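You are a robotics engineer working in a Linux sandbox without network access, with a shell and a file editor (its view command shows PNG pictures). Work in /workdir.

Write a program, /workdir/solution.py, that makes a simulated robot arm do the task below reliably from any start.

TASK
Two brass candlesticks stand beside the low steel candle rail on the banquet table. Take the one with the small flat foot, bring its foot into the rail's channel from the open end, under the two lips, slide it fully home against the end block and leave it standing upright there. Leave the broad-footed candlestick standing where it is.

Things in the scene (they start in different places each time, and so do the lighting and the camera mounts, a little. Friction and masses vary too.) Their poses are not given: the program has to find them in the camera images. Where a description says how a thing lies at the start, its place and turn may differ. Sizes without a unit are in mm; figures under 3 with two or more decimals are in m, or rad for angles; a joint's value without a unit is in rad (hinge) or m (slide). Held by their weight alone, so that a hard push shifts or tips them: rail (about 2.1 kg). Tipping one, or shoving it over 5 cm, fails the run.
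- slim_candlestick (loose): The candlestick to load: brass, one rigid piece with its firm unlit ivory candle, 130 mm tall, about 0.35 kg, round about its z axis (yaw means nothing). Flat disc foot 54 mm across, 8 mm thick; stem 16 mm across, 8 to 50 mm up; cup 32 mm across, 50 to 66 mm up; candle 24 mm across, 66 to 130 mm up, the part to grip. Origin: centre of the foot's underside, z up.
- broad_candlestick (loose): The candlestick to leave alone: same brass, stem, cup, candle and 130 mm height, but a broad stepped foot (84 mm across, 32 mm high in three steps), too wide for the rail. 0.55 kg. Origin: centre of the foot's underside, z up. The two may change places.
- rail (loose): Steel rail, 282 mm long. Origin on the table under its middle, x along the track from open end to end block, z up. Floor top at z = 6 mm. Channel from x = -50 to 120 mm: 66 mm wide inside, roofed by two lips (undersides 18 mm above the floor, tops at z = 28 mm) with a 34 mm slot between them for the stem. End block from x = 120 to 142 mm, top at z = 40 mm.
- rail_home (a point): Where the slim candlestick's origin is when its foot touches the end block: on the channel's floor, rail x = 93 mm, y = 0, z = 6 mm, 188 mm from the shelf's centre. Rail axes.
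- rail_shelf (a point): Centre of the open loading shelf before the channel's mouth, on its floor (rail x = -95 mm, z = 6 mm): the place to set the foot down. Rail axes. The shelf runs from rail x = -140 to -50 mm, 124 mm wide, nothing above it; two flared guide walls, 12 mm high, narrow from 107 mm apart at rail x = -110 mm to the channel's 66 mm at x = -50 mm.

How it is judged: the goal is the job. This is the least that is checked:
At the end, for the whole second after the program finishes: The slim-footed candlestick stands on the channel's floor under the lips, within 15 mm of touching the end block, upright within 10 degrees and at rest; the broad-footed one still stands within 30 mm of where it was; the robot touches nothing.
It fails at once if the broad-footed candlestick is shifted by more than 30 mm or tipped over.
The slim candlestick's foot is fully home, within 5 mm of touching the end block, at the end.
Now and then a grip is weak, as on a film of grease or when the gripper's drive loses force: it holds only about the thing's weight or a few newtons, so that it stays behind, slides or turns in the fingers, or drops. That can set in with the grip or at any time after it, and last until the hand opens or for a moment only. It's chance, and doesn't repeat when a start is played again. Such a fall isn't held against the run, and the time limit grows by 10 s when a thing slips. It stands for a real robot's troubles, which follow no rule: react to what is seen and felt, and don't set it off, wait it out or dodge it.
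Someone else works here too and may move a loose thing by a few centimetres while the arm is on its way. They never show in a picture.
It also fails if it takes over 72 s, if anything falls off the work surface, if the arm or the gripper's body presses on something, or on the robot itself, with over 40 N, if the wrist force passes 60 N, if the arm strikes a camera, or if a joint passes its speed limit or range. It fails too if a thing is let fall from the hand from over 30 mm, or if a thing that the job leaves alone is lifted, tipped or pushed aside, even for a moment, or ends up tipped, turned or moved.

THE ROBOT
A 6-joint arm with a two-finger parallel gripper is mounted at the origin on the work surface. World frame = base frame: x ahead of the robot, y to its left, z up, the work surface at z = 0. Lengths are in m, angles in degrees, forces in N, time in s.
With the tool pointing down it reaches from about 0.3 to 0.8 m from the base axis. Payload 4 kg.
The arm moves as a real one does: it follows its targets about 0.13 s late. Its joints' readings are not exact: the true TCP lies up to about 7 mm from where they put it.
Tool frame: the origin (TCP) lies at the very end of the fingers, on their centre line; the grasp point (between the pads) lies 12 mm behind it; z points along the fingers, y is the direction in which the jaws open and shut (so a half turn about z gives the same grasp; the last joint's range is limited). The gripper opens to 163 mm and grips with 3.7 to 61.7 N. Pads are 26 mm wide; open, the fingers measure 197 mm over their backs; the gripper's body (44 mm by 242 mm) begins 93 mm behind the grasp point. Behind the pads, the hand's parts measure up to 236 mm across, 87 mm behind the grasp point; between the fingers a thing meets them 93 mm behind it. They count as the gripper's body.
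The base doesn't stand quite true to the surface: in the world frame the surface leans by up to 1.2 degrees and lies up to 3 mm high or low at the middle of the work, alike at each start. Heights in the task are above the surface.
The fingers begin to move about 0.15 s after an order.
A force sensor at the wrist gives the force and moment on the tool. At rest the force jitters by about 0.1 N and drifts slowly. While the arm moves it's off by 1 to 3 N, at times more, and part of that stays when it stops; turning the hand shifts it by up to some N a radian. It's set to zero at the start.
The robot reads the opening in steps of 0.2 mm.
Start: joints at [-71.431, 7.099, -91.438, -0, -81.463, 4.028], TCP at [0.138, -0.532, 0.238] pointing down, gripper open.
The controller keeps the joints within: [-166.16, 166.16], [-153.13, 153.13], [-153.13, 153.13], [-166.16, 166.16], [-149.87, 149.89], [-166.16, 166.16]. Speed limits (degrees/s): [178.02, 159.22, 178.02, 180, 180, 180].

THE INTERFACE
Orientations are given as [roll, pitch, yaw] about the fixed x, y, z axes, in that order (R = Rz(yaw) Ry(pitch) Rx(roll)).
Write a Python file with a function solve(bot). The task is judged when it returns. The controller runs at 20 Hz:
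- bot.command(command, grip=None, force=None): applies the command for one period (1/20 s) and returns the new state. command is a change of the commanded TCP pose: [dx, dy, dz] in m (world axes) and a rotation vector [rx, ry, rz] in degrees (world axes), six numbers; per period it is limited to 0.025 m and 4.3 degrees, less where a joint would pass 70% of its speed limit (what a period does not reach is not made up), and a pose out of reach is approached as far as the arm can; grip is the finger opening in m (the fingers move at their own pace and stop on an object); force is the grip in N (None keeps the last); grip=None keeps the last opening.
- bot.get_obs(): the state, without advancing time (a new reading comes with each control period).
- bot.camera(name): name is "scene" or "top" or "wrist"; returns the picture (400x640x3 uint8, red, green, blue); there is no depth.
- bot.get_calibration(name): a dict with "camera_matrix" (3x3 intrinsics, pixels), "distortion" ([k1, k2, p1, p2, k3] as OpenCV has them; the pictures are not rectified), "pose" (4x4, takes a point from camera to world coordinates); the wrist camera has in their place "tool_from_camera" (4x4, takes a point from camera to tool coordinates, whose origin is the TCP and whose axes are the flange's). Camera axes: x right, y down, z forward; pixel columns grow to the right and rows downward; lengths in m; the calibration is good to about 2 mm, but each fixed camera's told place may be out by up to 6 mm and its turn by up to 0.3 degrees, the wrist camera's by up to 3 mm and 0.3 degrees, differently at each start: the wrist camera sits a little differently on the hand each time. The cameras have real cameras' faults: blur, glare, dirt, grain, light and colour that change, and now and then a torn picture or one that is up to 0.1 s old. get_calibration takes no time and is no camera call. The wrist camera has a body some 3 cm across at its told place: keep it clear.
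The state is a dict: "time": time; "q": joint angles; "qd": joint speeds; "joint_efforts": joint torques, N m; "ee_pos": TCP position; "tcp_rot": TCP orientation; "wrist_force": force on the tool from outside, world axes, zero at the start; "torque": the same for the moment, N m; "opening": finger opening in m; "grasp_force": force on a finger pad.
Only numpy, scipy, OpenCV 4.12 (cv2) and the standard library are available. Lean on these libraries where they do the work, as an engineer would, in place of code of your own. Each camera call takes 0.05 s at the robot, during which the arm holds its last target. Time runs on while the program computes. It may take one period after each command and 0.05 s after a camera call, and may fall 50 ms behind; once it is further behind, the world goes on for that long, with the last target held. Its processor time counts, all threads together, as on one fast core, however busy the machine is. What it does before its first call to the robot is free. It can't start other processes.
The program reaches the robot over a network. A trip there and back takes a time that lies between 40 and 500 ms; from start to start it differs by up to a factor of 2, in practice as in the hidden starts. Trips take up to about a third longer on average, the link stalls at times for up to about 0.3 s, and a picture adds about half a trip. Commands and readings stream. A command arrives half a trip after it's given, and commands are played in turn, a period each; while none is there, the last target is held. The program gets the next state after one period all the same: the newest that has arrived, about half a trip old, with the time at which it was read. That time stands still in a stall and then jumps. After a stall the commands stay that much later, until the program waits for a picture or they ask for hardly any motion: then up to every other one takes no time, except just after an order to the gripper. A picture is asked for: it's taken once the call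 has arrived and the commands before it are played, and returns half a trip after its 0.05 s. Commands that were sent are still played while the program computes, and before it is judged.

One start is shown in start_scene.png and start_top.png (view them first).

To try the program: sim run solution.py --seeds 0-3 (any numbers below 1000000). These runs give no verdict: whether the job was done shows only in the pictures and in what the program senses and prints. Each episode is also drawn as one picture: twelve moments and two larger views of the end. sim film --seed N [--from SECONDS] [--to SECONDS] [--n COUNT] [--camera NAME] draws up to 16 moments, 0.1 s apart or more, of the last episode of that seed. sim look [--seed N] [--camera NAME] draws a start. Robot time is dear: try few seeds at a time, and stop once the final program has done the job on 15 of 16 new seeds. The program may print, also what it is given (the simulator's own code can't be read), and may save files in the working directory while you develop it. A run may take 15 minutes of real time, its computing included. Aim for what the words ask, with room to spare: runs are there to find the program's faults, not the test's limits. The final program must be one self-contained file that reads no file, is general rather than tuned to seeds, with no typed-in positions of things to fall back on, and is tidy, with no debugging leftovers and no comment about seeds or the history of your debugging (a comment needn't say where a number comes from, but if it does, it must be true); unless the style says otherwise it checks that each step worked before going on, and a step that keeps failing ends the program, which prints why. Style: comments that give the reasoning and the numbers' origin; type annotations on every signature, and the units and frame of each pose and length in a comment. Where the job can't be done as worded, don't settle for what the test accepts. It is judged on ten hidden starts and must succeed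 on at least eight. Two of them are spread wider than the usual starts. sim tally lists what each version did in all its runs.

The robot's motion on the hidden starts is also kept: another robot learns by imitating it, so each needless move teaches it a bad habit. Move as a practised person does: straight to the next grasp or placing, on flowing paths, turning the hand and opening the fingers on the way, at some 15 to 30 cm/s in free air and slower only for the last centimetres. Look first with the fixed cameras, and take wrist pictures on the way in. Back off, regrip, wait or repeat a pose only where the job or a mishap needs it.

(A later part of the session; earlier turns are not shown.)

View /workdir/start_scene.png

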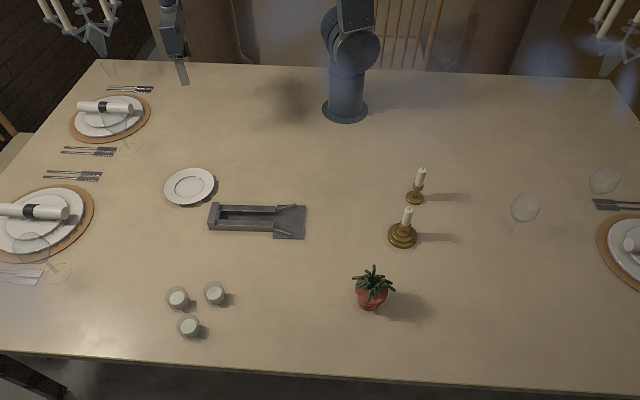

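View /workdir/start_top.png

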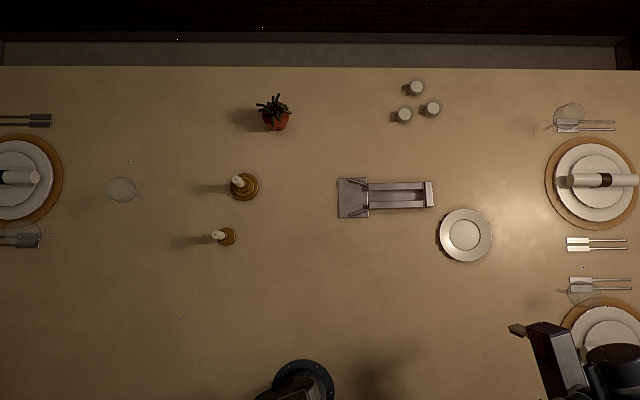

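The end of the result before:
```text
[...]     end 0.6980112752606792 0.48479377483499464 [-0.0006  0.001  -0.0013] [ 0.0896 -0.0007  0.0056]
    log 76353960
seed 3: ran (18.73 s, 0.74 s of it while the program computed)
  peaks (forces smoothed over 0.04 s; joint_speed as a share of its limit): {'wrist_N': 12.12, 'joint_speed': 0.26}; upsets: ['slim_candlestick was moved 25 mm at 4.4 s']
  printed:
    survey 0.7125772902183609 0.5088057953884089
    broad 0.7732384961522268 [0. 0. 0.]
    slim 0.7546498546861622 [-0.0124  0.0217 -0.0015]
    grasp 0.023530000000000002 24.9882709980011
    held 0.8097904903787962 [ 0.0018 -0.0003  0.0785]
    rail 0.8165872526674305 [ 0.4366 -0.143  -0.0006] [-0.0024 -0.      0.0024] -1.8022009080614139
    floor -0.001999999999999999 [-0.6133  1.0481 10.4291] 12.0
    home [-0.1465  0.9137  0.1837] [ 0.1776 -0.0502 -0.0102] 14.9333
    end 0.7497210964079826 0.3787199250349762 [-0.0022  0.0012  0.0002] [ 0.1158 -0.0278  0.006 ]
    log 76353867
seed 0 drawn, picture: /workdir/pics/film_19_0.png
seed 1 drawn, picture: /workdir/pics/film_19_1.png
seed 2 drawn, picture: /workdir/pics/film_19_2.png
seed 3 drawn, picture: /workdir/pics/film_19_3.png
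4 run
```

View /workdir/pics/film_19_3.png

```bash
cd /workdir; cat > lg.py <<'E'
import pickle,sys,numpy as np,cv2
np.set_printoptions(precision=1,suppress=True,linewidth=200,floatmode='fixed',sign=' ')
d=pickle.load(open(f'data/r_{sys.argv[1]}.pk','rb'));t0,t1=map(float,sys.argv[2:4]);k=int(sys.argv[4]) if len(sys.argv)>4 else 1
p=np.array([137.95,-531.88,237.67])
for i,(c,g,f,o) in enumerate(d['log']):
    p=p+c[:3]*1e3
    if t0<=o['time']<=t1 and (i%k==0 or g is not None or f is not None):
        T=o['torque']; print('%.2f'%o['time'],p,o['ee_pos']*1e3,o['wrist_force'],np.array([-T[1],T[0]])/.29,'%.1f %.1f'%(o['opening']*1e3,o['grasp_force']),g if g is not None else '',f or '')
E
python3 lg.py 76353867 6.2 17
cat > v4.py <<'E'
import pickle,sys,numpy as np,cv2
rows=[[i[...,::-1] for n,i,o in pickle.load(open(f'data/r_{t}.pk','rb'))['pics'] if n=='wrist'] for t in sys.argv[1:]]
n=max(map(len,rows)); cv2.imwrite('m.png',np.vstack([np.hstack(r+[r[0]*0]*(n-len(r))) for r in rows]))
E
python3 v4.py 76353927 76353872 76353960 76353867
```

View /workdir/m.png

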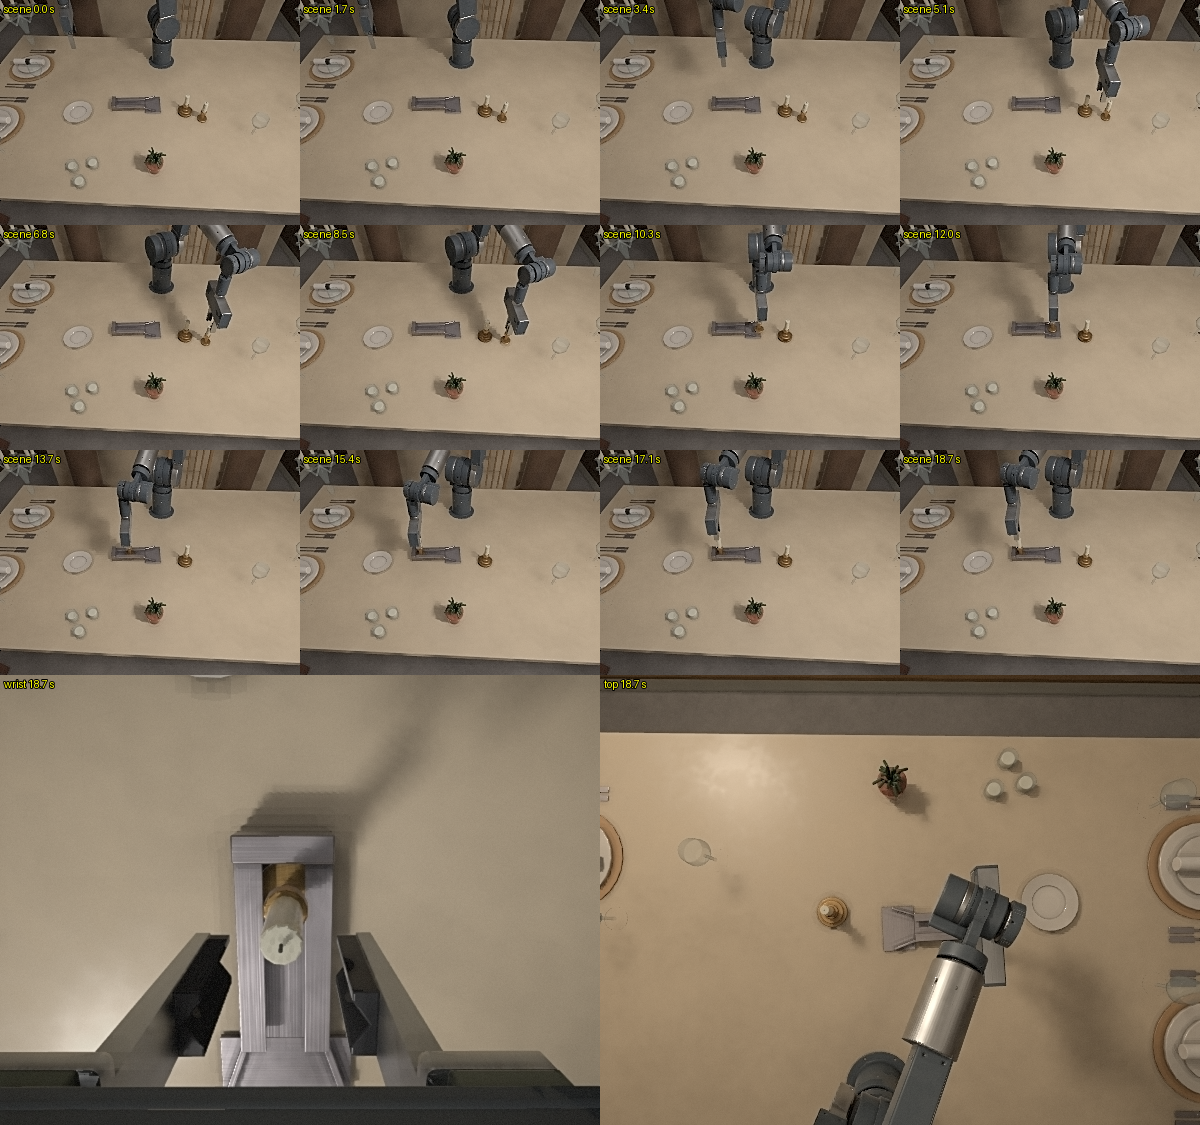

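```text
6.22 [ 513.9  249.4  140.8] [ 524.1  230.5  154.2] [-0.1 -0.2 -0.2] [ 0.1  0.0] 66.1 0.0  
6.27 [ 512.6  251.7  136.7] [ 524.0  230.7  154.2] [ 0.1  0.0 -0.3] [ 0.1 -0.1] 66.1 0.0  
6.32 [ 511.9  253.0  131.7] [ 523.8  231.3  154.1] [ 0.0 -0.3 -0.3] [ 0.2 -0.1] 66.1 0.0  
6.36 [ 511.6  253.5  125.7] [ 523.3  232.3  153.9] [ 0.3  0.2 -0.6] [ 0.1 -0.0] 66.1 0.0  
6.41 [ 511.5  253.6  119.4] [ 522.6  234.4  153.6] [ 0.9  0.1 -0.5] [ 0.1 -0.1] 66.1 0.0  
6.48 [ 511.5  253.6  112.9] [ 521.4  239.4  151.9] [ 0.4 -0.5  0.8] [ 0.1 -0.0] 66.1 0.0  
6.53 [ 511.5  253.6  106.4] [ 519.4  242.9  149.5] [-0.8 -0.0  0.1] [ 0.1 -0.0] 66.1 0.0  
6.58 [ 511.5  253.6   99.9] [ 517.0  246.3  146.3] [-0.3  0.5  0.8] [-0.0  0.1] 66.1 0.0  
6.62 [ 511.5  253.6   93.4] [ 515.2  248.8  143.2] [ 0.2  1.3  0.8] [-0.0  0.0] 66.1 0.0  
6.67 [ 511.5  253.6   87.0] [ 513.6  251.1  138.8] [-0.2  1.2 -0.0] [ 0.0  0.0] 66.1 0.0  
6.72 [ 511.5  253.6   81.2] [ 512.6  252.4  134.9] [-0.3  0.6 -0.1] [-0.1  0.1] 66.1 0.0  
6.76 [ 511.5  253.6   76.6] [ 512.1  253.2  130.5] [ 0.7  1.2  0.4] [-0.1 -0.0] 66.1 0.0  
6.81 [ 511.5  253.6   73.4] [ 511.9  253.5  124.7] [ 0.3  0.1 -0.1] [ 0.0  0.1] 66.1 0.0  
6.86 [ 511.5  253.6   71.8] [ 511.8  253.5  118.3] [-0.1  0.8 -0.9] [ 0.1  0.0] 66.1 0.0  
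6.92 [ 511.5  253.6   71.2] [ 511.6  253.3  109.3] [ 0.4 -0.1  0.0] [ 0.1 -0.0] 66.1 0.0  
6.97 [ 511.5  253.6   71.1] [ 511.4  253.2  102.5] [ 0.4  0.5 -0.3] [ 0.0  0.0] 66.1 0.0  
6.98 [ 511.5  253.6   71.1] [ 511.4  253.2  101.4] [ 0.4  0.4 -0.6] [ 0.0  0.0] 66.1 0.0 0.0 25.0
7.03 [ 511.5  253.6   71.1] [ 511.3  253.2   94.8] [ 0.4 -1.0 -0.6] [ 0.1 -0.0] 66.1 0.0  
7.09 [ 511.5  253.6   71.1] [ 511.2  253.1   87.5] [ 1.2  0.1 -0.1] [ 0.1 -0.0] 66.1 0.0  
7.14 [ 511.5  253.6   71.1] [ 511.1  253.0   81.9] [ 1.2 -0.1 -2.1] [ 0.0  0.0] 66.1 0.0  
7.21 [ 511.5  253.6   71.1] [ 510.7  253.0   76.0] [ 0.2  0.3 -0.9] [ 0.1 -0.0] 66.1 0.0  
7.25 [ 511.5  253.6   71.1] [ 510.6  252.9   73.5] [ 0.3 -0.1 -0.9] [ 0.0 -0.1] 66.1 0.0  
7.30 [ 511.5  253.6   71.1] [ 510.7  252.9   71.9] [-0.1 -0.4 -1.0] [-0.0 -0.0] 66.1 0.0  
7.32 [ 511.5  253.6   71.1] [ 510.8  253.0   71.7] [-0.5 -0.3 -0.8] [ 0.0  0.0] 66.1 0.0  
7.40 [ 511.5  253.6   71.1] [ 511.2  253.2   71.5] [-0.3 -0.3 -0.7] [ 0.0 -0.0] 66.1 0.0  
7.47 [ 511.5  253.6   71.1] [ 511.4  253.3   71.5] [-0.3 -0.1 -0.4] [-0.0 -0.0] 62.8 0.0  
7.52 [ 511.5  253.6   71.1] [ 511.4  253.3   71.5] [-0.2 -0.3 -0.5] [ 0.0  0.0] 55.2 0.0  
7.55 [ 511.5  253.6   71.1] [ 511.4  253.4   71.6] [-0.2 -0.2 -0.5] [ 0.0 -0.0] 49.4 0.0  
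7.60 [ 511.5  253.6   71.1] [ 511.5  253.4   71.6] [-0.3 -0.3 -0.2] [ 0.1  0.0] 39.8 0.0  
7.67 [ 511.5  253.6   71.1] [ 511.5  253.4   71.6] [-0.3 -0.2 -0.3] [ 0.1 -0.0] 27.0 0.0  
7.71 [ 511.5  253.6   71.1] [ 511.5  253.4   71.5] [ 0.3 -0.1  0.2] [ 0.3  0.1] 23.5 25.0  
7.76 [ 511.5  253.6   71.2] [ 511.5  253.4   71.5] [ 0.0 -0.4 -0.8] [ 0.2 -0.1] 23.5 25.0  
7.82 [ 511.5  253.6   71.5] [ 511.5  253.4   71.5] [ 0.1 -0.3 -0.8] [ 0.1  0.0] 23.5 25.0  
7.87 [ 511.5  253.6   72.4] [ 511.5  253.4   71.5] [ 0.1 -0.3 -0.9] [ 0.1 -0.0] 23.5 25.0  
7.90 [ 511.5  253.6   74.0] [ 511.5  253.4   71.5] [-0.1 -0.2 -0.9] [ 0.0 -0.0] 23.5 25.0  
7.95 [ 511.5  253.6   76.5] [ 511.5  253.4   71.5] [-0.1 -0.2 -1.0] [ 0.1  0.1] 23.5 25.0  
7.97 [ 511.6  253.5   79.8] [ 511.5  253.4   71.5] [ 0.2 -0.2 -0.9] [ 0.1  0.0] 23.5 25.0  
8.01 [ 511.9  253.1   83.7] [ 511.5  253.4   71.5] [ 0.0 -0.3 -1.0] [ 0.1 -0.0] 23.5 25.0  
8.13 [ 512.8  251.9   87.6] [ 511.5  253.4   71.5] [ 0.0 -0.3 -1.0] [ 0.1 -0.0] 23.5 25.0  
8.16 [ 514.5  249.5   91.0] [ 511.5  253.4   71.6] [-0.2 -0.3 -2.2] [ 0.0 -0.0] 23.5 25.0  
8.21 [ 517.3  245.7   93.7] [ 511.5  253.4   71.7] [-0.6 -0.6 -4.1] [ 0.1 -0.1] 23.5 25.0  
8.23 [ 521.0  240.5   95.4] [ 511.6  253.5   71.8] [-0.4 -0.1 -3.8] [ 0.1  0.0] 23.5 25.0  
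8.27 [ 525.7  234.1   96.3] [ 511.7  253.5   72.1] [-0.5 -0.1 -3.7] [ 0.1 -0.0] 23.5 25.0  
8.32 [ 531.1  226.7   96.7] [ 511.4  253.4   73.0] [ 0.2 -0.3 -3.7] [ 0.2  0.1] 23.5 25.0  
8.39 [ 536.7  218.8   96.8] [ 509.9  252.5   75.3] [-0.8 -1.2 -3.4] [-0.0 -0.0] 23.5 25.0  
8.47 [ 542.4  210.6   96.7] [ 509.3  251.9   80.5] [-0.6 -0.1 -3.6] [-0.2  0.1] 23.5 25.0  
8.53 [ 547.9  202.3   96.6] [ 510.6  251.4   84.9] [-0.1  0.1 -4.0] [-0.2  0.2] 23.5 25.0  
8.57 [ 553.0  193.8   96.6] [ 512.9  250.0   89.5] [ 0.6  0.1 -3.1] [-0.1  0.2] 23.5 25.0  
8.63 [ 557.6  185.0   96.5] [ 516.4  247.5   93.8] [-0.5  0.9 -2.8] [-0.0  0.4] 23.5 25.0  
8.68 [ 561.5  176.0   96.5] [ 519.5  243.9   96.2] [-0.2  0.6 -3.2] [-0.2  0.4] 23.5 25.0  
8.73 [ 564.5  166.7   96.5] [ 523.4  238.8   98.2] [-0.6  1.3 -4.3] [-0.3  0.3] 23.5 25.0  
8.78 [ 566.6  157.2   96.5] [ 528.2  232.3   99.4] [-1.4  0.7 -3.3] [-0.1  0.2] 23.5 25.0  
8.83 [ 567.8  147.5   96.5] [ 533.6  224.8   99.8] [-1.4  1.2 -2.8] [-0.0  0.1] 23.5 25.0  
8.87 [ 568.0  137.8   96.6] [ 537.3  219.4   99.7] [-1.5 -0.4 -3.8] [ 0.0  0.0] 23.5 25.0  
8.90 [ 567.2  128.0   96.6] [ 540.9  213.9   99.3] [ 0.5 -1.1 -4.3] [ 0.0  0.0] 23.5 25.0  
8.95 [ 565.4  118.5   96.7] [ 546.3  205.6   98.8] [ 0.9 -0.5 -3.5] [ 0.2 -0.2] 23.5 25.0  
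9.02 [ 562.6  109.1   96.8] [ 552.7  194.8   98.1] [ 1.1  0.2 -4.3] [ 0.1 -0.0] 23.5 25.0  
9.07 [ 558.8  100.1   96.9] [ 557.6  185.1   97.8] [ 1.0  1.4 -3.7] [ 0.1  0.1] 23.5 25.0  
9.12 [ 554.2   91.6   97.1] [ 561.4  176.3   97.6] [ 0.9 -0.5 -4.2] [ 0.2  0.1] 23.5 25.0  
9.18 [ 548.7   83.5   97.2] [ 564.5  167.0   97.6] [ 1.2 -0.5 -2.5] [ 0.2  0.0] 23.5 25.0  
9.22 [ 542.5   75.8   97.4] [ 567.2  157.7   97.6] [ 0.0  0.5 -4.1] [ 0.1 -0.0] 23.5 25.0  
9.27 [ 535.8   68.5   97.5] [ 569.0  149.9   97.8] [-0.0  0.7 -3.7] [ 0.4  0.0] 23.5 25.0  
9.31 [ 528.7   61.5   97.7] [ 569.7  141.8   97.9] [-0.1 -1.5 -2.3] [ 0.5  0.0] 23.5 25.0  
9.35 [ 521.4   54.7   97.9] [ 569.3  133.6   97.9] [ 0.1 -0.1 -3.2] [ 0.3 -0.0] 23.5 25.0  
9.40 [ 514.0   48.0   98.1] [ 567.8  123.8   97.8] [-0.2 -0.3 -2.9] [ 0.2 -0.1] 23.5 25.0  
9.47 [ 506.5   41.4   98.3] [ 564.5  111.0   97.7] [ 0.7 -1.1 -2.5] [ 0.4 -0.0] 23.5 25.0  
9.53 [ 499.0   34.8   98.4] [ 559.7  100.3   97.7] [ 0.2 -1.1 -2.4] [ 0.2 -0.1] 23.5 25.0  
9.57 [ 491.5   28.1   98.6] [ 554.7   91.7   97.9] [ 0.4 -1.2 -2.3] [ 0.1 -0.1] 23.5 25.0  
9.63 [ 484.1   21.5   98.8] [ 548.3   82.2   98.3] [-0.6  0.0 -2.9] [ 0.2 -0.0] 23.5 25.0  
9.67 [ 476.6   14.8   99.0] [ 544.3   77.1   98.6] [ 0.5 -1.0 -2.8] [ 0.2 -0.1] 23.5 25.0  
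9.71 [ 469.1    8.2   99.2] [ 539.0   70.9   98.9] [-0.5 -0.6 -3.5] [ 0.1 -0.0] 23.5 25.0  
9.76 [ 461.6    1.6   99.4] [ 532.2   63.8   99.2] [ 0.3  0.3 -2.4] [ 0.1 -0.0] 23.5 25.0  
9.80 [454.3  -4.9  99.5] [ 526.2   58.0   99.4] [-0.6  0.5 -2.9] [ 0.1 -0.0] 23.5 25.0  
9.85 [447.4 -11.0  99.7] [ 518.8   51.3   99.6] [ 0.6 -1.4 -2.9] [ 0.0 -0.0] 23.5 25.0  
9.92 [441.4 -16.4  99.9] [ 508.9   42.4  100.0] [ 0.5  0.1 -3.0] [ 0.1 -0.0] 23.5 25.0  
9.97 [436.5 -20.7 100.0] [ 500.2   34.7  100.3] [ 0.3 -0.7 -4.8] [ 0.0  0.0] 23.5 25.0  
10.03 [432.9 -23.9 100.1] [ 492.7   28.1  100.5] [-0.7  1.3 -4.3] [ 0.0  0.0] 23.5 25.0  
10.06 [430.6 -25.9 100.1] [ 487.7   23.7  100.6] [ 0.1  1.3 -4.1] [ 0.0 -0.0] 23.5 25.0  
10.11 [429.5 -27.0 100.1] [ 480.2   17.1  100.8] [-0.4  0.9 -3.9] [ 0.0 -0.0] 23.5 25.0  
10.15 [429.0 -27.4 100.2] [ 474.0   11.5  101.0] [-0.4  0.2 -4.2] [ 0.0 -0.0] 23.5 25.0  
10.20 [428.9 -27.5 100.2] [ 466.6    4.9  101.2] [-0.6  0.4 -3.1] [-0.0 -0.0] 23.5 25.0  
10.25 [428.9 -27.5 100.2] [459.2  -1.6 101.4] [ 0.5 -1.1 -3.6] [-0.1 -0.1] 23.5 25.0  
10.30 [428.9 -27.5 100.2] [452.3  -7.8 101.6] [-1.0 -1.5 -2.6] [-0.2 -0.1] 23.5 25.0  
10.37 [428.9 -27.5 100.2] [444.1 -15.1 101.9] [-2.1  0.3 -4.2] [-0.3 -0.3] 23.5 25.0  
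11.02 [429.0 -27.8 100.0] [429.3 -27.9 100.9] [ 0.0 -0.1 -3.6] [ 0.1 -0.0] 23.5 25.0  5.0
11.07 [429.2 -29.4  99.3] [429.2 -27.9 100.8] [ 0.0 -0.0 -3.7] [ 0.1 -0.0] 23.5 25.0  
11.08 [429.7 -32.4  98.0] [429.2 -27.9 100.8] [ 0.1  0.1 -3.8] [ 0.1  0.0] 23.5 25.0  
11.18 [430.3 -36.5  96.2] [429.2 -27.9 100.8] [ 0.0 -0.1 -3.7] [ 0.1  0.0] 23.5 25.0  
11.23 [430.9 -40.7  94.1] [429.1 -27.9 100.7] [-0.0 -0.2 -3.5] [ 0.0  0.0] 23.5 25.0  
11.28 [431.3 -43.7  91.8] [429.1 -27.9 100.7] [ 0.1 -0.1 -3.7] [ 0.1 -0.0] 23.5 25.0  
11.32 [431.5 -45.2  89.1] [429.1 -27.9 100.7] [ 0.1 -0.2 -3.7] [ 0.1 -0.0] 23.9 5.0  
11.38 [431.5 -45.6  86.3] [429.1 -27.9 100.7] [-0.1  0.0 -3.5] [ 0.0 -0.1] 23.9 5.0  
11.43 [431.5 -45.6  83.9] [429.1 -28.0 100.7] [ 0.1  0.3 -3.5] [ 0.2  0.1] 23.9 5.0  
11.48 [431.5 -45.6  82.1] [429.0 -28.7 100.7] [-0.6  0.7 -3.9] [ 0.0  0.3] 23.9 5.0  
11.53 [431.4 -45.6  80.7] [428.9 -30.4 100.4] [-1.0  1.1 -3.0] [-0.2  0.2] 23.9 5.0  
11.55 [431.4 -45.6  79.6] [429.0 -31.3 100.1] [-0.6  0.7 -2.8] [-0.2  0.3] 23.9 5.0  
11.59 [431.4 -45.6  78.7] [429.4 -34.0  99.0] [-0.2  0.5 -3.2] [ 0.0  0.3] 23.9 5.0  
11.66 [431.4 -45.6  78.3] [429.9 -39.2  95.9] [ 0.5 -0.9 -3.1] [ 0.1 -0.2] 23.9 5.0  
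11.71 [431.4 -45.6  78.2] [430.0 -42.5  93.1] [-0.4 -0.1 -3.2] [ 0.0 -0.2] 23.9 5.0  
11.75 [431.4 -45.6  78.2] [430.4 -44.5  90.8] [ 0.2 -0.6 -4.4] [-0.1 -0.3] 23.9 5.0  
11.80 [431.4 -45.6  78.2] [431.1 -45.9  88.3] [-0.9 -0.4 -4.3] [ 0.0 -0.2] 23.9 5.0  
11.85 [431.4 -45.6  78.2] [431.9 -46.4  86.2] [ 0.4 -0.1 -4.3] [ 0.2 -0.1] 23.9 5.0  
11.90 [431.4 -45.6  78.2] [432.2 -46.4  84.3] [ 0.7 -0.0 -3.3] [ 0.2  0.0] 23.9 5.0  
11.95 [431.4 -45.6  78.2] [432.1 -46.4  82.7] [ 0.7  0.5 -4.0] [ 0.1  0.0] 23.9 5.0  
12.00 [431.4 -45.6  78.2] [432.3 -46.6  81.7] [-0.6  1.0 10.4] [-1.0  0.6] 23.9 5.0  
12.05 [431.4 -45.7  78.3] [432.3 -46.6  81.3] [-2.0 -0.0 10.1] [-1.4  0.1] 23.9 5.0  
12.10 [431.4 -46.0  78.6] [432.3 -46.6  81.1] [-3.4 -0.2 10.6] [-2.5 -0.1] 23.9 5.0  
12.15 [431.5 -46.9  79.3] [432.4 -46.6  81.0] [-3.3 -0.2 10.8] [-2.5 -0.1] 23.9 5.0  
12.22 [431.6 -49.1  80.1] [432.5 -46.6  80.9] [-3.6 -0.1 11.6] [-2.7 -0.0] 23.9 5.0  
12.28 [431.8 -52.8  80.8] [432.5 -46.6  80.9] [-3.3 -0.2 11.3] [-2.6 -0.0] 23.9 5.0  
12.33 [432.1 -58.0  81.1] [432.5 -46.6  80.9] [-3.3 -0.1 11.3] [-2.6 -0.1] 23.9 5.0  
12.36 [432.5 -64.1  81.3] [432.5 -46.6  80.9] [-3.2 -0.1 11.4] [-2.6 -0.1] 23.9 5.0  
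12.40 [432.8 -70.5  81.3] [432.5 -46.6  80.9] [-3.3 -0.1 11.4] [-2.6 -0.1] 23.9 5.0  
12.45 [433.2 -77.0  81.3] [432.5 -46.6  80.9] [-3.3 -0.2 11.4] [-2.6 -0.0] 23.9 5.0  
12.49 [433.6 -83.5  81.4] [432.5 -46.6  80.9] [-3.1  0.1 11.3] [-2.7 -0.0] 23.9 5.0  
12.54 [433.9 -90.0  81.4] [432.5 -46.9  80.9] [-1.4  3.0 10.0] [-1.3  1.9] 23.9 5.0  
12.59 [434.3 -96.5  81.4] [432.5 -47.8  80.9] [ 0.5  3.9  9.1] [ 0.3  2.2] 23.9 5.0  
12.68 [ 434.6 -103.0   81.4] [432.2 -51.9  81.0] [ 0.3  3.6  6.5] [ 0.1  1.9] 23.9 5.0  
12.72 [ 435.0 -109.5   81.5] [432.1 -55.3  81.0] [ 0.1  3.4  3.4] [-0.1  1.3] 23.9 5.0  
12.77 [ 435.4 -115.9   81.5] [432.1 -60.5  81.1] [ 0.0  1.3  2.5] [-0.1  1.1] 23.9 5.0  
12.81 [ 435.7 -122.4   81.5] [432.2 -65.3  81.1] [-0.1  1.5  2.1] [-0.0  1.0] 23.9 5.0  
12.86 [ 436.1 -128.9   81.5] [432.4 -71.4  81.2] [-0.8  1.1 -1.1] [-0.0  0.6] 23.9 5.0  
12.93 [ 436.5 -135.4   81.6] [432.9 -80.2  81.2] [ 1.2  1.4 -1.7] [ 0.0  0.5] 23.9 5.0  
12.97 [ 436.8 -141.9   81.6] [433.3 -86.9  81.3] [ 0.5  1.3 -2.2] [ 0.1  0.3] 23.9 5.0  
12.99 [ 437.2 -148.4   81.6] [433.5 -89.1  81.3] [ 0.4  0.7 -2.0] [ 0.1  0.2] 23.9 5.0  
13.04 [ 437.6 -154.9   81.6] [433.9 -95.7  81.3] [ 0.3 -0.3 -2.5] [ 0.1  0.1] 23.9 5.0  
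13.10 [ 437.9 -161.4   81.7] [ 434.3 -103.2   81.4] [-0.3 -0.8 -3.7] [ 0.1 -0.2] 23.9 5.0  
13.15 [ 438.3 -167.9   81.7] [ 434.6 -109.0   81.5] [ 0.8 -0.3 -4.0] [ 0.1 -0.1] 23.9 5.0  
13.20 [ 438.6 -174.4   81.7] [ 434.9 -114.7   81.6] [-0.6  0.5 -3.9] [ 0.0  0.1] 23.9 5.0  
13.25 [ 439.0 -180.8   81.7] [ 435.4 -120.8   81.8] [-1.2 -0.5 -4.1] [ 0.0  0.0] 23.9 5.0  
13.31 [ 439.4 -187.3   81.8] [ 436.0 -128.2   82.0] [-1.1 -0.7 -3.2] [-0.0  0.1] 23.9 5.0  
13.37 [ 439.7 -193.8   81.8] [ 436.6 -135.7   82.2] [ 0.4 -1.0 -1.8] [ 0.0  0.0] 23.9 5.0  
13.42 [ 440.1 -200.3   81.8] [ 437.0 -142.3   82.4] [-1.0 -0.6 -0.1] [ 0.2 -0.1] 23.9 5.0  
13.47 [ 440.5 -206.8   81.8] [ 437.6 -149.8   82.6] [ 1.1  0.5 -0.9] [ 0.1  0.5] 23.9 5.0  
13.53 [ 440.8 -213.0   81.9] [ 438.1 -156.4   82.7] [-0.5  0.1 -2.1] [-0.3  0.6] 23.9 5.0  
13.53 [ 441.1 -218.4   81.9] [ 438.2 -157.5   82.7] [-1.0  0.1 -2.1] [ 0.1  0.6] 23.9 5.0  
13.58 [ 441.3 -222.3   81.9] [ 438.5 -164.0   82.7] [-0.8  0.4 -2.5] [ 0.0  0.5] 23.9 5.0  
13.64 [ 441.5 -224.8   81.9] [ 438.9 -171.5   82.7] [ 0.6  0.3  0.1] [-0.0  0.6] 23.9 5.0  
13.69 [ 441.5 -226.4   81.9] [ 439.2 -178.0   82.7] [-1.0  0.4  0.2] [-0.0  0.6] 23.9 5.0  
13.76 [ 441.6 -227.6   81.9] [ 439.7 -186.6   82.7] [-1.0 -0.5  1.5] [-0.0  0.6] 23.9 5.0  
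13.82 [ 441.7 -228.9   81.9] [ 440.1 -195.3   82.7] [ 0.7 -0.5  0.5] [ 0.0  0.6] 23.9 5.0  
13.88 [ 441.8 -230.1   81.9] [ 440.4 -201.7   82.7] [-0.9 -0.7  0.4] [-0.1  0.5] 23.9 5.0  
13.93 [ 441.8 -231.4   81.9] [ 440.8 -208.1   82.7] [-0.1  0.8 -0.3] [-0.0  0.5] 23.9 5.0  
13.97 [ 441.9 -232.6   81.9] [ 441.1 -214.0   82.7] [-0.9  1.1  0.1] [-0.0  0.5] 23.9 5.0  
14.03 [ 442.0 -233.6   81.9] [ 441.4 -219.0   82.6] [-1.5  1.1  0.9] [ 0.0  0.3] 23.9 5.0  
14.07 [ 442.0 -234.3   81.9] [ 441.6 -222.3   82.5] [-2.0  0.3  1.0] [ 0.0  0.4] 23.9 5.0  
14.12 [ 442.0 -234.7   81.9] [ 441.6 -225.0   82.4] [-0.9  0.6  0.3] [ 0.0  0.4] 23.9 5.0  
14.18 [ 442.0 -234.8   81.9] [ 441.6 -227.2   82.4] [-0.2  0.8 -0.2] [ 0.1  0.5] 23.9 5.0  
14.23 [ 442.0 -234.8   81.9] [ 441.6 -228.4   82.4] [ 0.0  0.2 -1.4] [ 0.0  0.4] 23.9 5.0  
14.28 [ 442.0 -234.8   81.9] [ 441.6 -229.4   82.5] [ 0.2  0.8 -1.4] [-0.0  0.4] 23.9 5.0  
14.32 [ 442.0 -234.8   81.9] [ 441.6 -230.3   82.7] [-0.1  0.7 -1.3] [-0.1  0.4] 23.9 5.0  
14.32 [ 442.0 -234.8   81.9] [ 441.6 -230.3   82.7] [-0.1  0.7 -1.3] [-0.1  0.4] 23.9 5.0  
14.36 [ 442.0 -234.8   81.9] [ 441.8 -231.1   82.8] [-0.1  0.5 -1.2] [-0.0  0.4] 23.9 5.0  
14.41 [ 442.0 -234.8   81.9] [ 442.0 -232.3   82.9] [ 0.1  0.3 -1.2] [-0.0  0.3] 23.9 5.0  
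14.51 [ 442.0 -234.8   81.9] [ 442.3 -234.2   82.9] [-0.3  1.2 -0.0] [-0.0  0.6] 23.9 5.0  
14.56 [ 442.0 -234.8   81.9] [ 442.3 -234.9   82.9] [-0.3  0.6  0.1] [ 0.0  0.6] 23.9 5.0  
14.63 [ 442.0 -234.8   81.9] [ 442.3 -235.2   82.9] [-0.2  0.8  0.3] [ 0.1  0.6] 23.9 5.0  
14.68 [ 442.0 -234.8   81.9] [ 442.3 -235.2   82.9] [-0.2  0.9  0.2] [ 0.2  0.6] 23.9 5.0  
14.72 [ 442.0 -234.8   81.9] [ 442.3 -235.2   82.9] [-0.2  1.0  0.2] [ 0.2  0.7] 23.9 5.0  
14.77 [ 442.0 -234.8   81.9] [ 442.3 -235.2   82.9] [-0.3  0.9  0.1] [ 0.1  0.5] 23.9 5.0  
14.83 [ 442.0 -234.8   81.9] [ 442.3 -235.2   82.9] [-0.4  0.9  0.1] [ 0.2  0.6] 23.9 5.0  
14.87 [ 442.0 -234.8   81.9] [ 442.3 -235.2   82.9] [-0.3  0.8  0.1] [ 0.2  0.6] 23.9 5.0  
14.92 [ 442.0 -234.8   81.9] [ 442.3 -235.2   82.9] [-0.2  0.8  0.1] [ 0.2  0.7] 23.9 5.0  
14.93 [ 442.0 -234.8   81.9] [ 442.3 -235.2   82.9] [-0.1  0.9  0.2] [ 0.2  0.6] 23.9 5.0  
14.93 [ 442.0 -234.8   81.9] [ 442.3 -235.2   82.9] [-0.1  0.9  0.2] [ 0.2  0.6] 23.9 5.0  
14.93 [ 442.0 -234.8   81.3] [ 442.3 -235.2   82.9] [-0.1  0.9  0.2] [ 0.2  0.6] 23.9 5.0  
14.93 [ 442.0 -234.8   80.1] [ 442.3 -235.2   82.9] [-0.1  0.9  0.2] [ 0.2  0.6] 23.9 5.0  
15.18 [ 442.0 -234.8   79.2] [ 442.3 -235.2   82.9] [-0.1  0.9  0.1] [ 0.2  0.7] 23.9 5.0  
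15.22 [ 442.0 -234.8   78.9] [ 442.3 -235.3   82.9] [-0.2  1.0  0.2] [ 0.2  0.6] 23.9 5.0  
15.28 [ 442.0 -234.8   78.9] [ 442.3 -235.3   82.9] [-0.2  0.9  0.2] [ 0.3  0.6] 23.9 5.0 0.05 
15.32 [ 442.0 -234.8   78.9] [ 442.2 -235.4   82.9] [-0.1  1.0  0.3] [ 0.4  0.7] 23.9 5.0  
15.38 [ 442.0 -234.8   78.9] [ 442.2 -235.4   82.9] [ 0.2  1.1  0.2] [ 0.4  0.6] 23.9 5.0  
15.43 [ 442.0 -234.8   78.9] [ 442.2 -235.4   82.9] [ 0.0  0.5 -0.8] [ 0.2  0.4] 23.9 5.0  
15.48 [ 442.0 -234.8   78.9] [ 442.2 -235.4   82.9] [ 0.2  0.8  0.4] [ 0.4  0.5] 23.9 5.0  
15.53 [ 442.0 -234.8   78.9] [ 442.1 -235.4   82.7] [ 0.9  0.1  0.7] [ 0.7  0.0] 23.9 5.0  
15.57 [ 442.0 -234.8   78.9] [ 442.0 -235.4   82.3] [ 0.6 -0.1  0.4] [ 0.6  0.0] 23.9 5.0  
15.61 [ 442.0 -234.8   78.9] [ 442.0 -235.4   81.9] [-0.4  0.2  0.6] [-0.1  0.0] 23.9 5.0  
15.66 [ 442.0 -234.8   78.9] [ 442.1 -235.4   81.3] [-0.6  0.1  1.1] [-0.6 -0.0] 23.9 5.0  
15.69 [ 442.0 -234.8   78.9] [ 442.2 -235.5   81.0] [-0.6  0.0  0.7] [-0.6  0.0] 23.9 5.0  
15.74 [ 442.0 -234.8   78.9] [ 442.4 -235.6   80.7] [-0.5  0.1  0.6] [-0.6  0.1] 23.9 5.0  
15.82 [ 442.0 -234.8   78.9] [ 442.9 -235.7   80.6] [ 0.3 -0.3 -0.2] [ 0.1 -0.0] 33.1 0.0  
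15.86 [ 442.0 -234.8   79.3] [ 442.9 -235.8   80.6] [ 0.1 -0.1 -0.3] [ 0.1 -0.0] 38.9 0.0  
15.91 [ 442.0 -234.8   80.7] [ 443.0 -235.8   80.6] [ 0.4 -0.1 -0.1] [ 0.1  0.0] 46.0 0.0  
15.97 [ 442.0 -234.8   84.1] [ 442.9 -235.7   80.4] [ 0.3 -0.5 -0.1] [ 0.1  0.0] 48.9 0.0  
16.02 [ 442.0 -234.8   89.7] [ 442.6 -235.6   80.2] [ 0.0 -0.6 -0.3] [ 0.0  0.0] 49.6 0.0  
16.07 [ 442.0 -234.8   97.3] [ 442.4 -235.5   80.0] [-0.3 -0.1 -0.8] [ 0.1  0.0] 50.0 0.0  
16.12 [ 442.0 -234.8  105.9] [ 442.2 -235.5   79.8] [-0.2 -0.2 -0.5] [ 0.1  0.0] 50.0 0.0  
16.12 [ 442.0 -234.8  114.9] [ 442.2 -235.5   79.8] [-0.2 -0.2 -0.5] [ 0.1  0.0] 50.0 0.0  
16.16 [ 442.0 -234.8  123.9] [ 442.2 -235.4   79.7] [ 0.0 -0.1 -0.4] [ 0.1  0.0] 50.0 0.0  
16.27 [ 442.0 -234.8  132.8] [ 442.1 -235.4   79.6] [ 0.1 -0.2 -0.0] [ 0.0 -0.1] 50.0 0.0  
16.32 [ 442.0 -234.8  141.0] [ 442.1 -235.4   79.6] [-0.0 -0.2 -0.1] [ 0.0 -0.1] 50.0 0.0  
16.37 [ 442.0 -234.8  147.7] [ 442.1 -235.4   79.7] [ 0.0 -0.4 -0.5] [ 0.1 -0.0] 50.0 0.0  
16.43 [ 442.0 -234.8  152.3] [ 441.0 -234.9   80.7] [-0.8 -0.7 -0.9] [ 0.2 -0.0] 50.0 0.0  
16.48 [ 442.0 -234.8  154.8] [ 439.0 -234.1   83.3] [-0.5 -0.3 -2.0] [-0.1 -0.0] 50.0 0.0  
16.51 [ 442.0 -234.8  155.7] [ 438.3 -233.8   86.7] [-1.8 -0.4 -1.3] [-0.1  0.1] 50.0 0.0  
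16.56 [ 442.0 -234.8  155.9] [ 438.4 -233.9   94.1] [ 0.2 -0.4 -1.2] [ 0.1  0.0] 50.0 0.0  
16.63 [ 442.0 -234.8  155.9] [ 440.1 -234.7  108.6] [-1.3 -0.2  0.5] [ 0.1  0.0] 50.0 0.0  
16.68 [ 442.0 -234.8  155.9] [ 441.0 -235.1  117.0] [ 0.1 -0.7  0.6] [ 0.1  0.0] 50.0 0.0  
16.73 [ 442.0 -234.8  155.9] [ 441.6 -235.4  126.7] [ 0.1 -1.1  0.6] [ 0.0  0.0] 50.0 0.0
```

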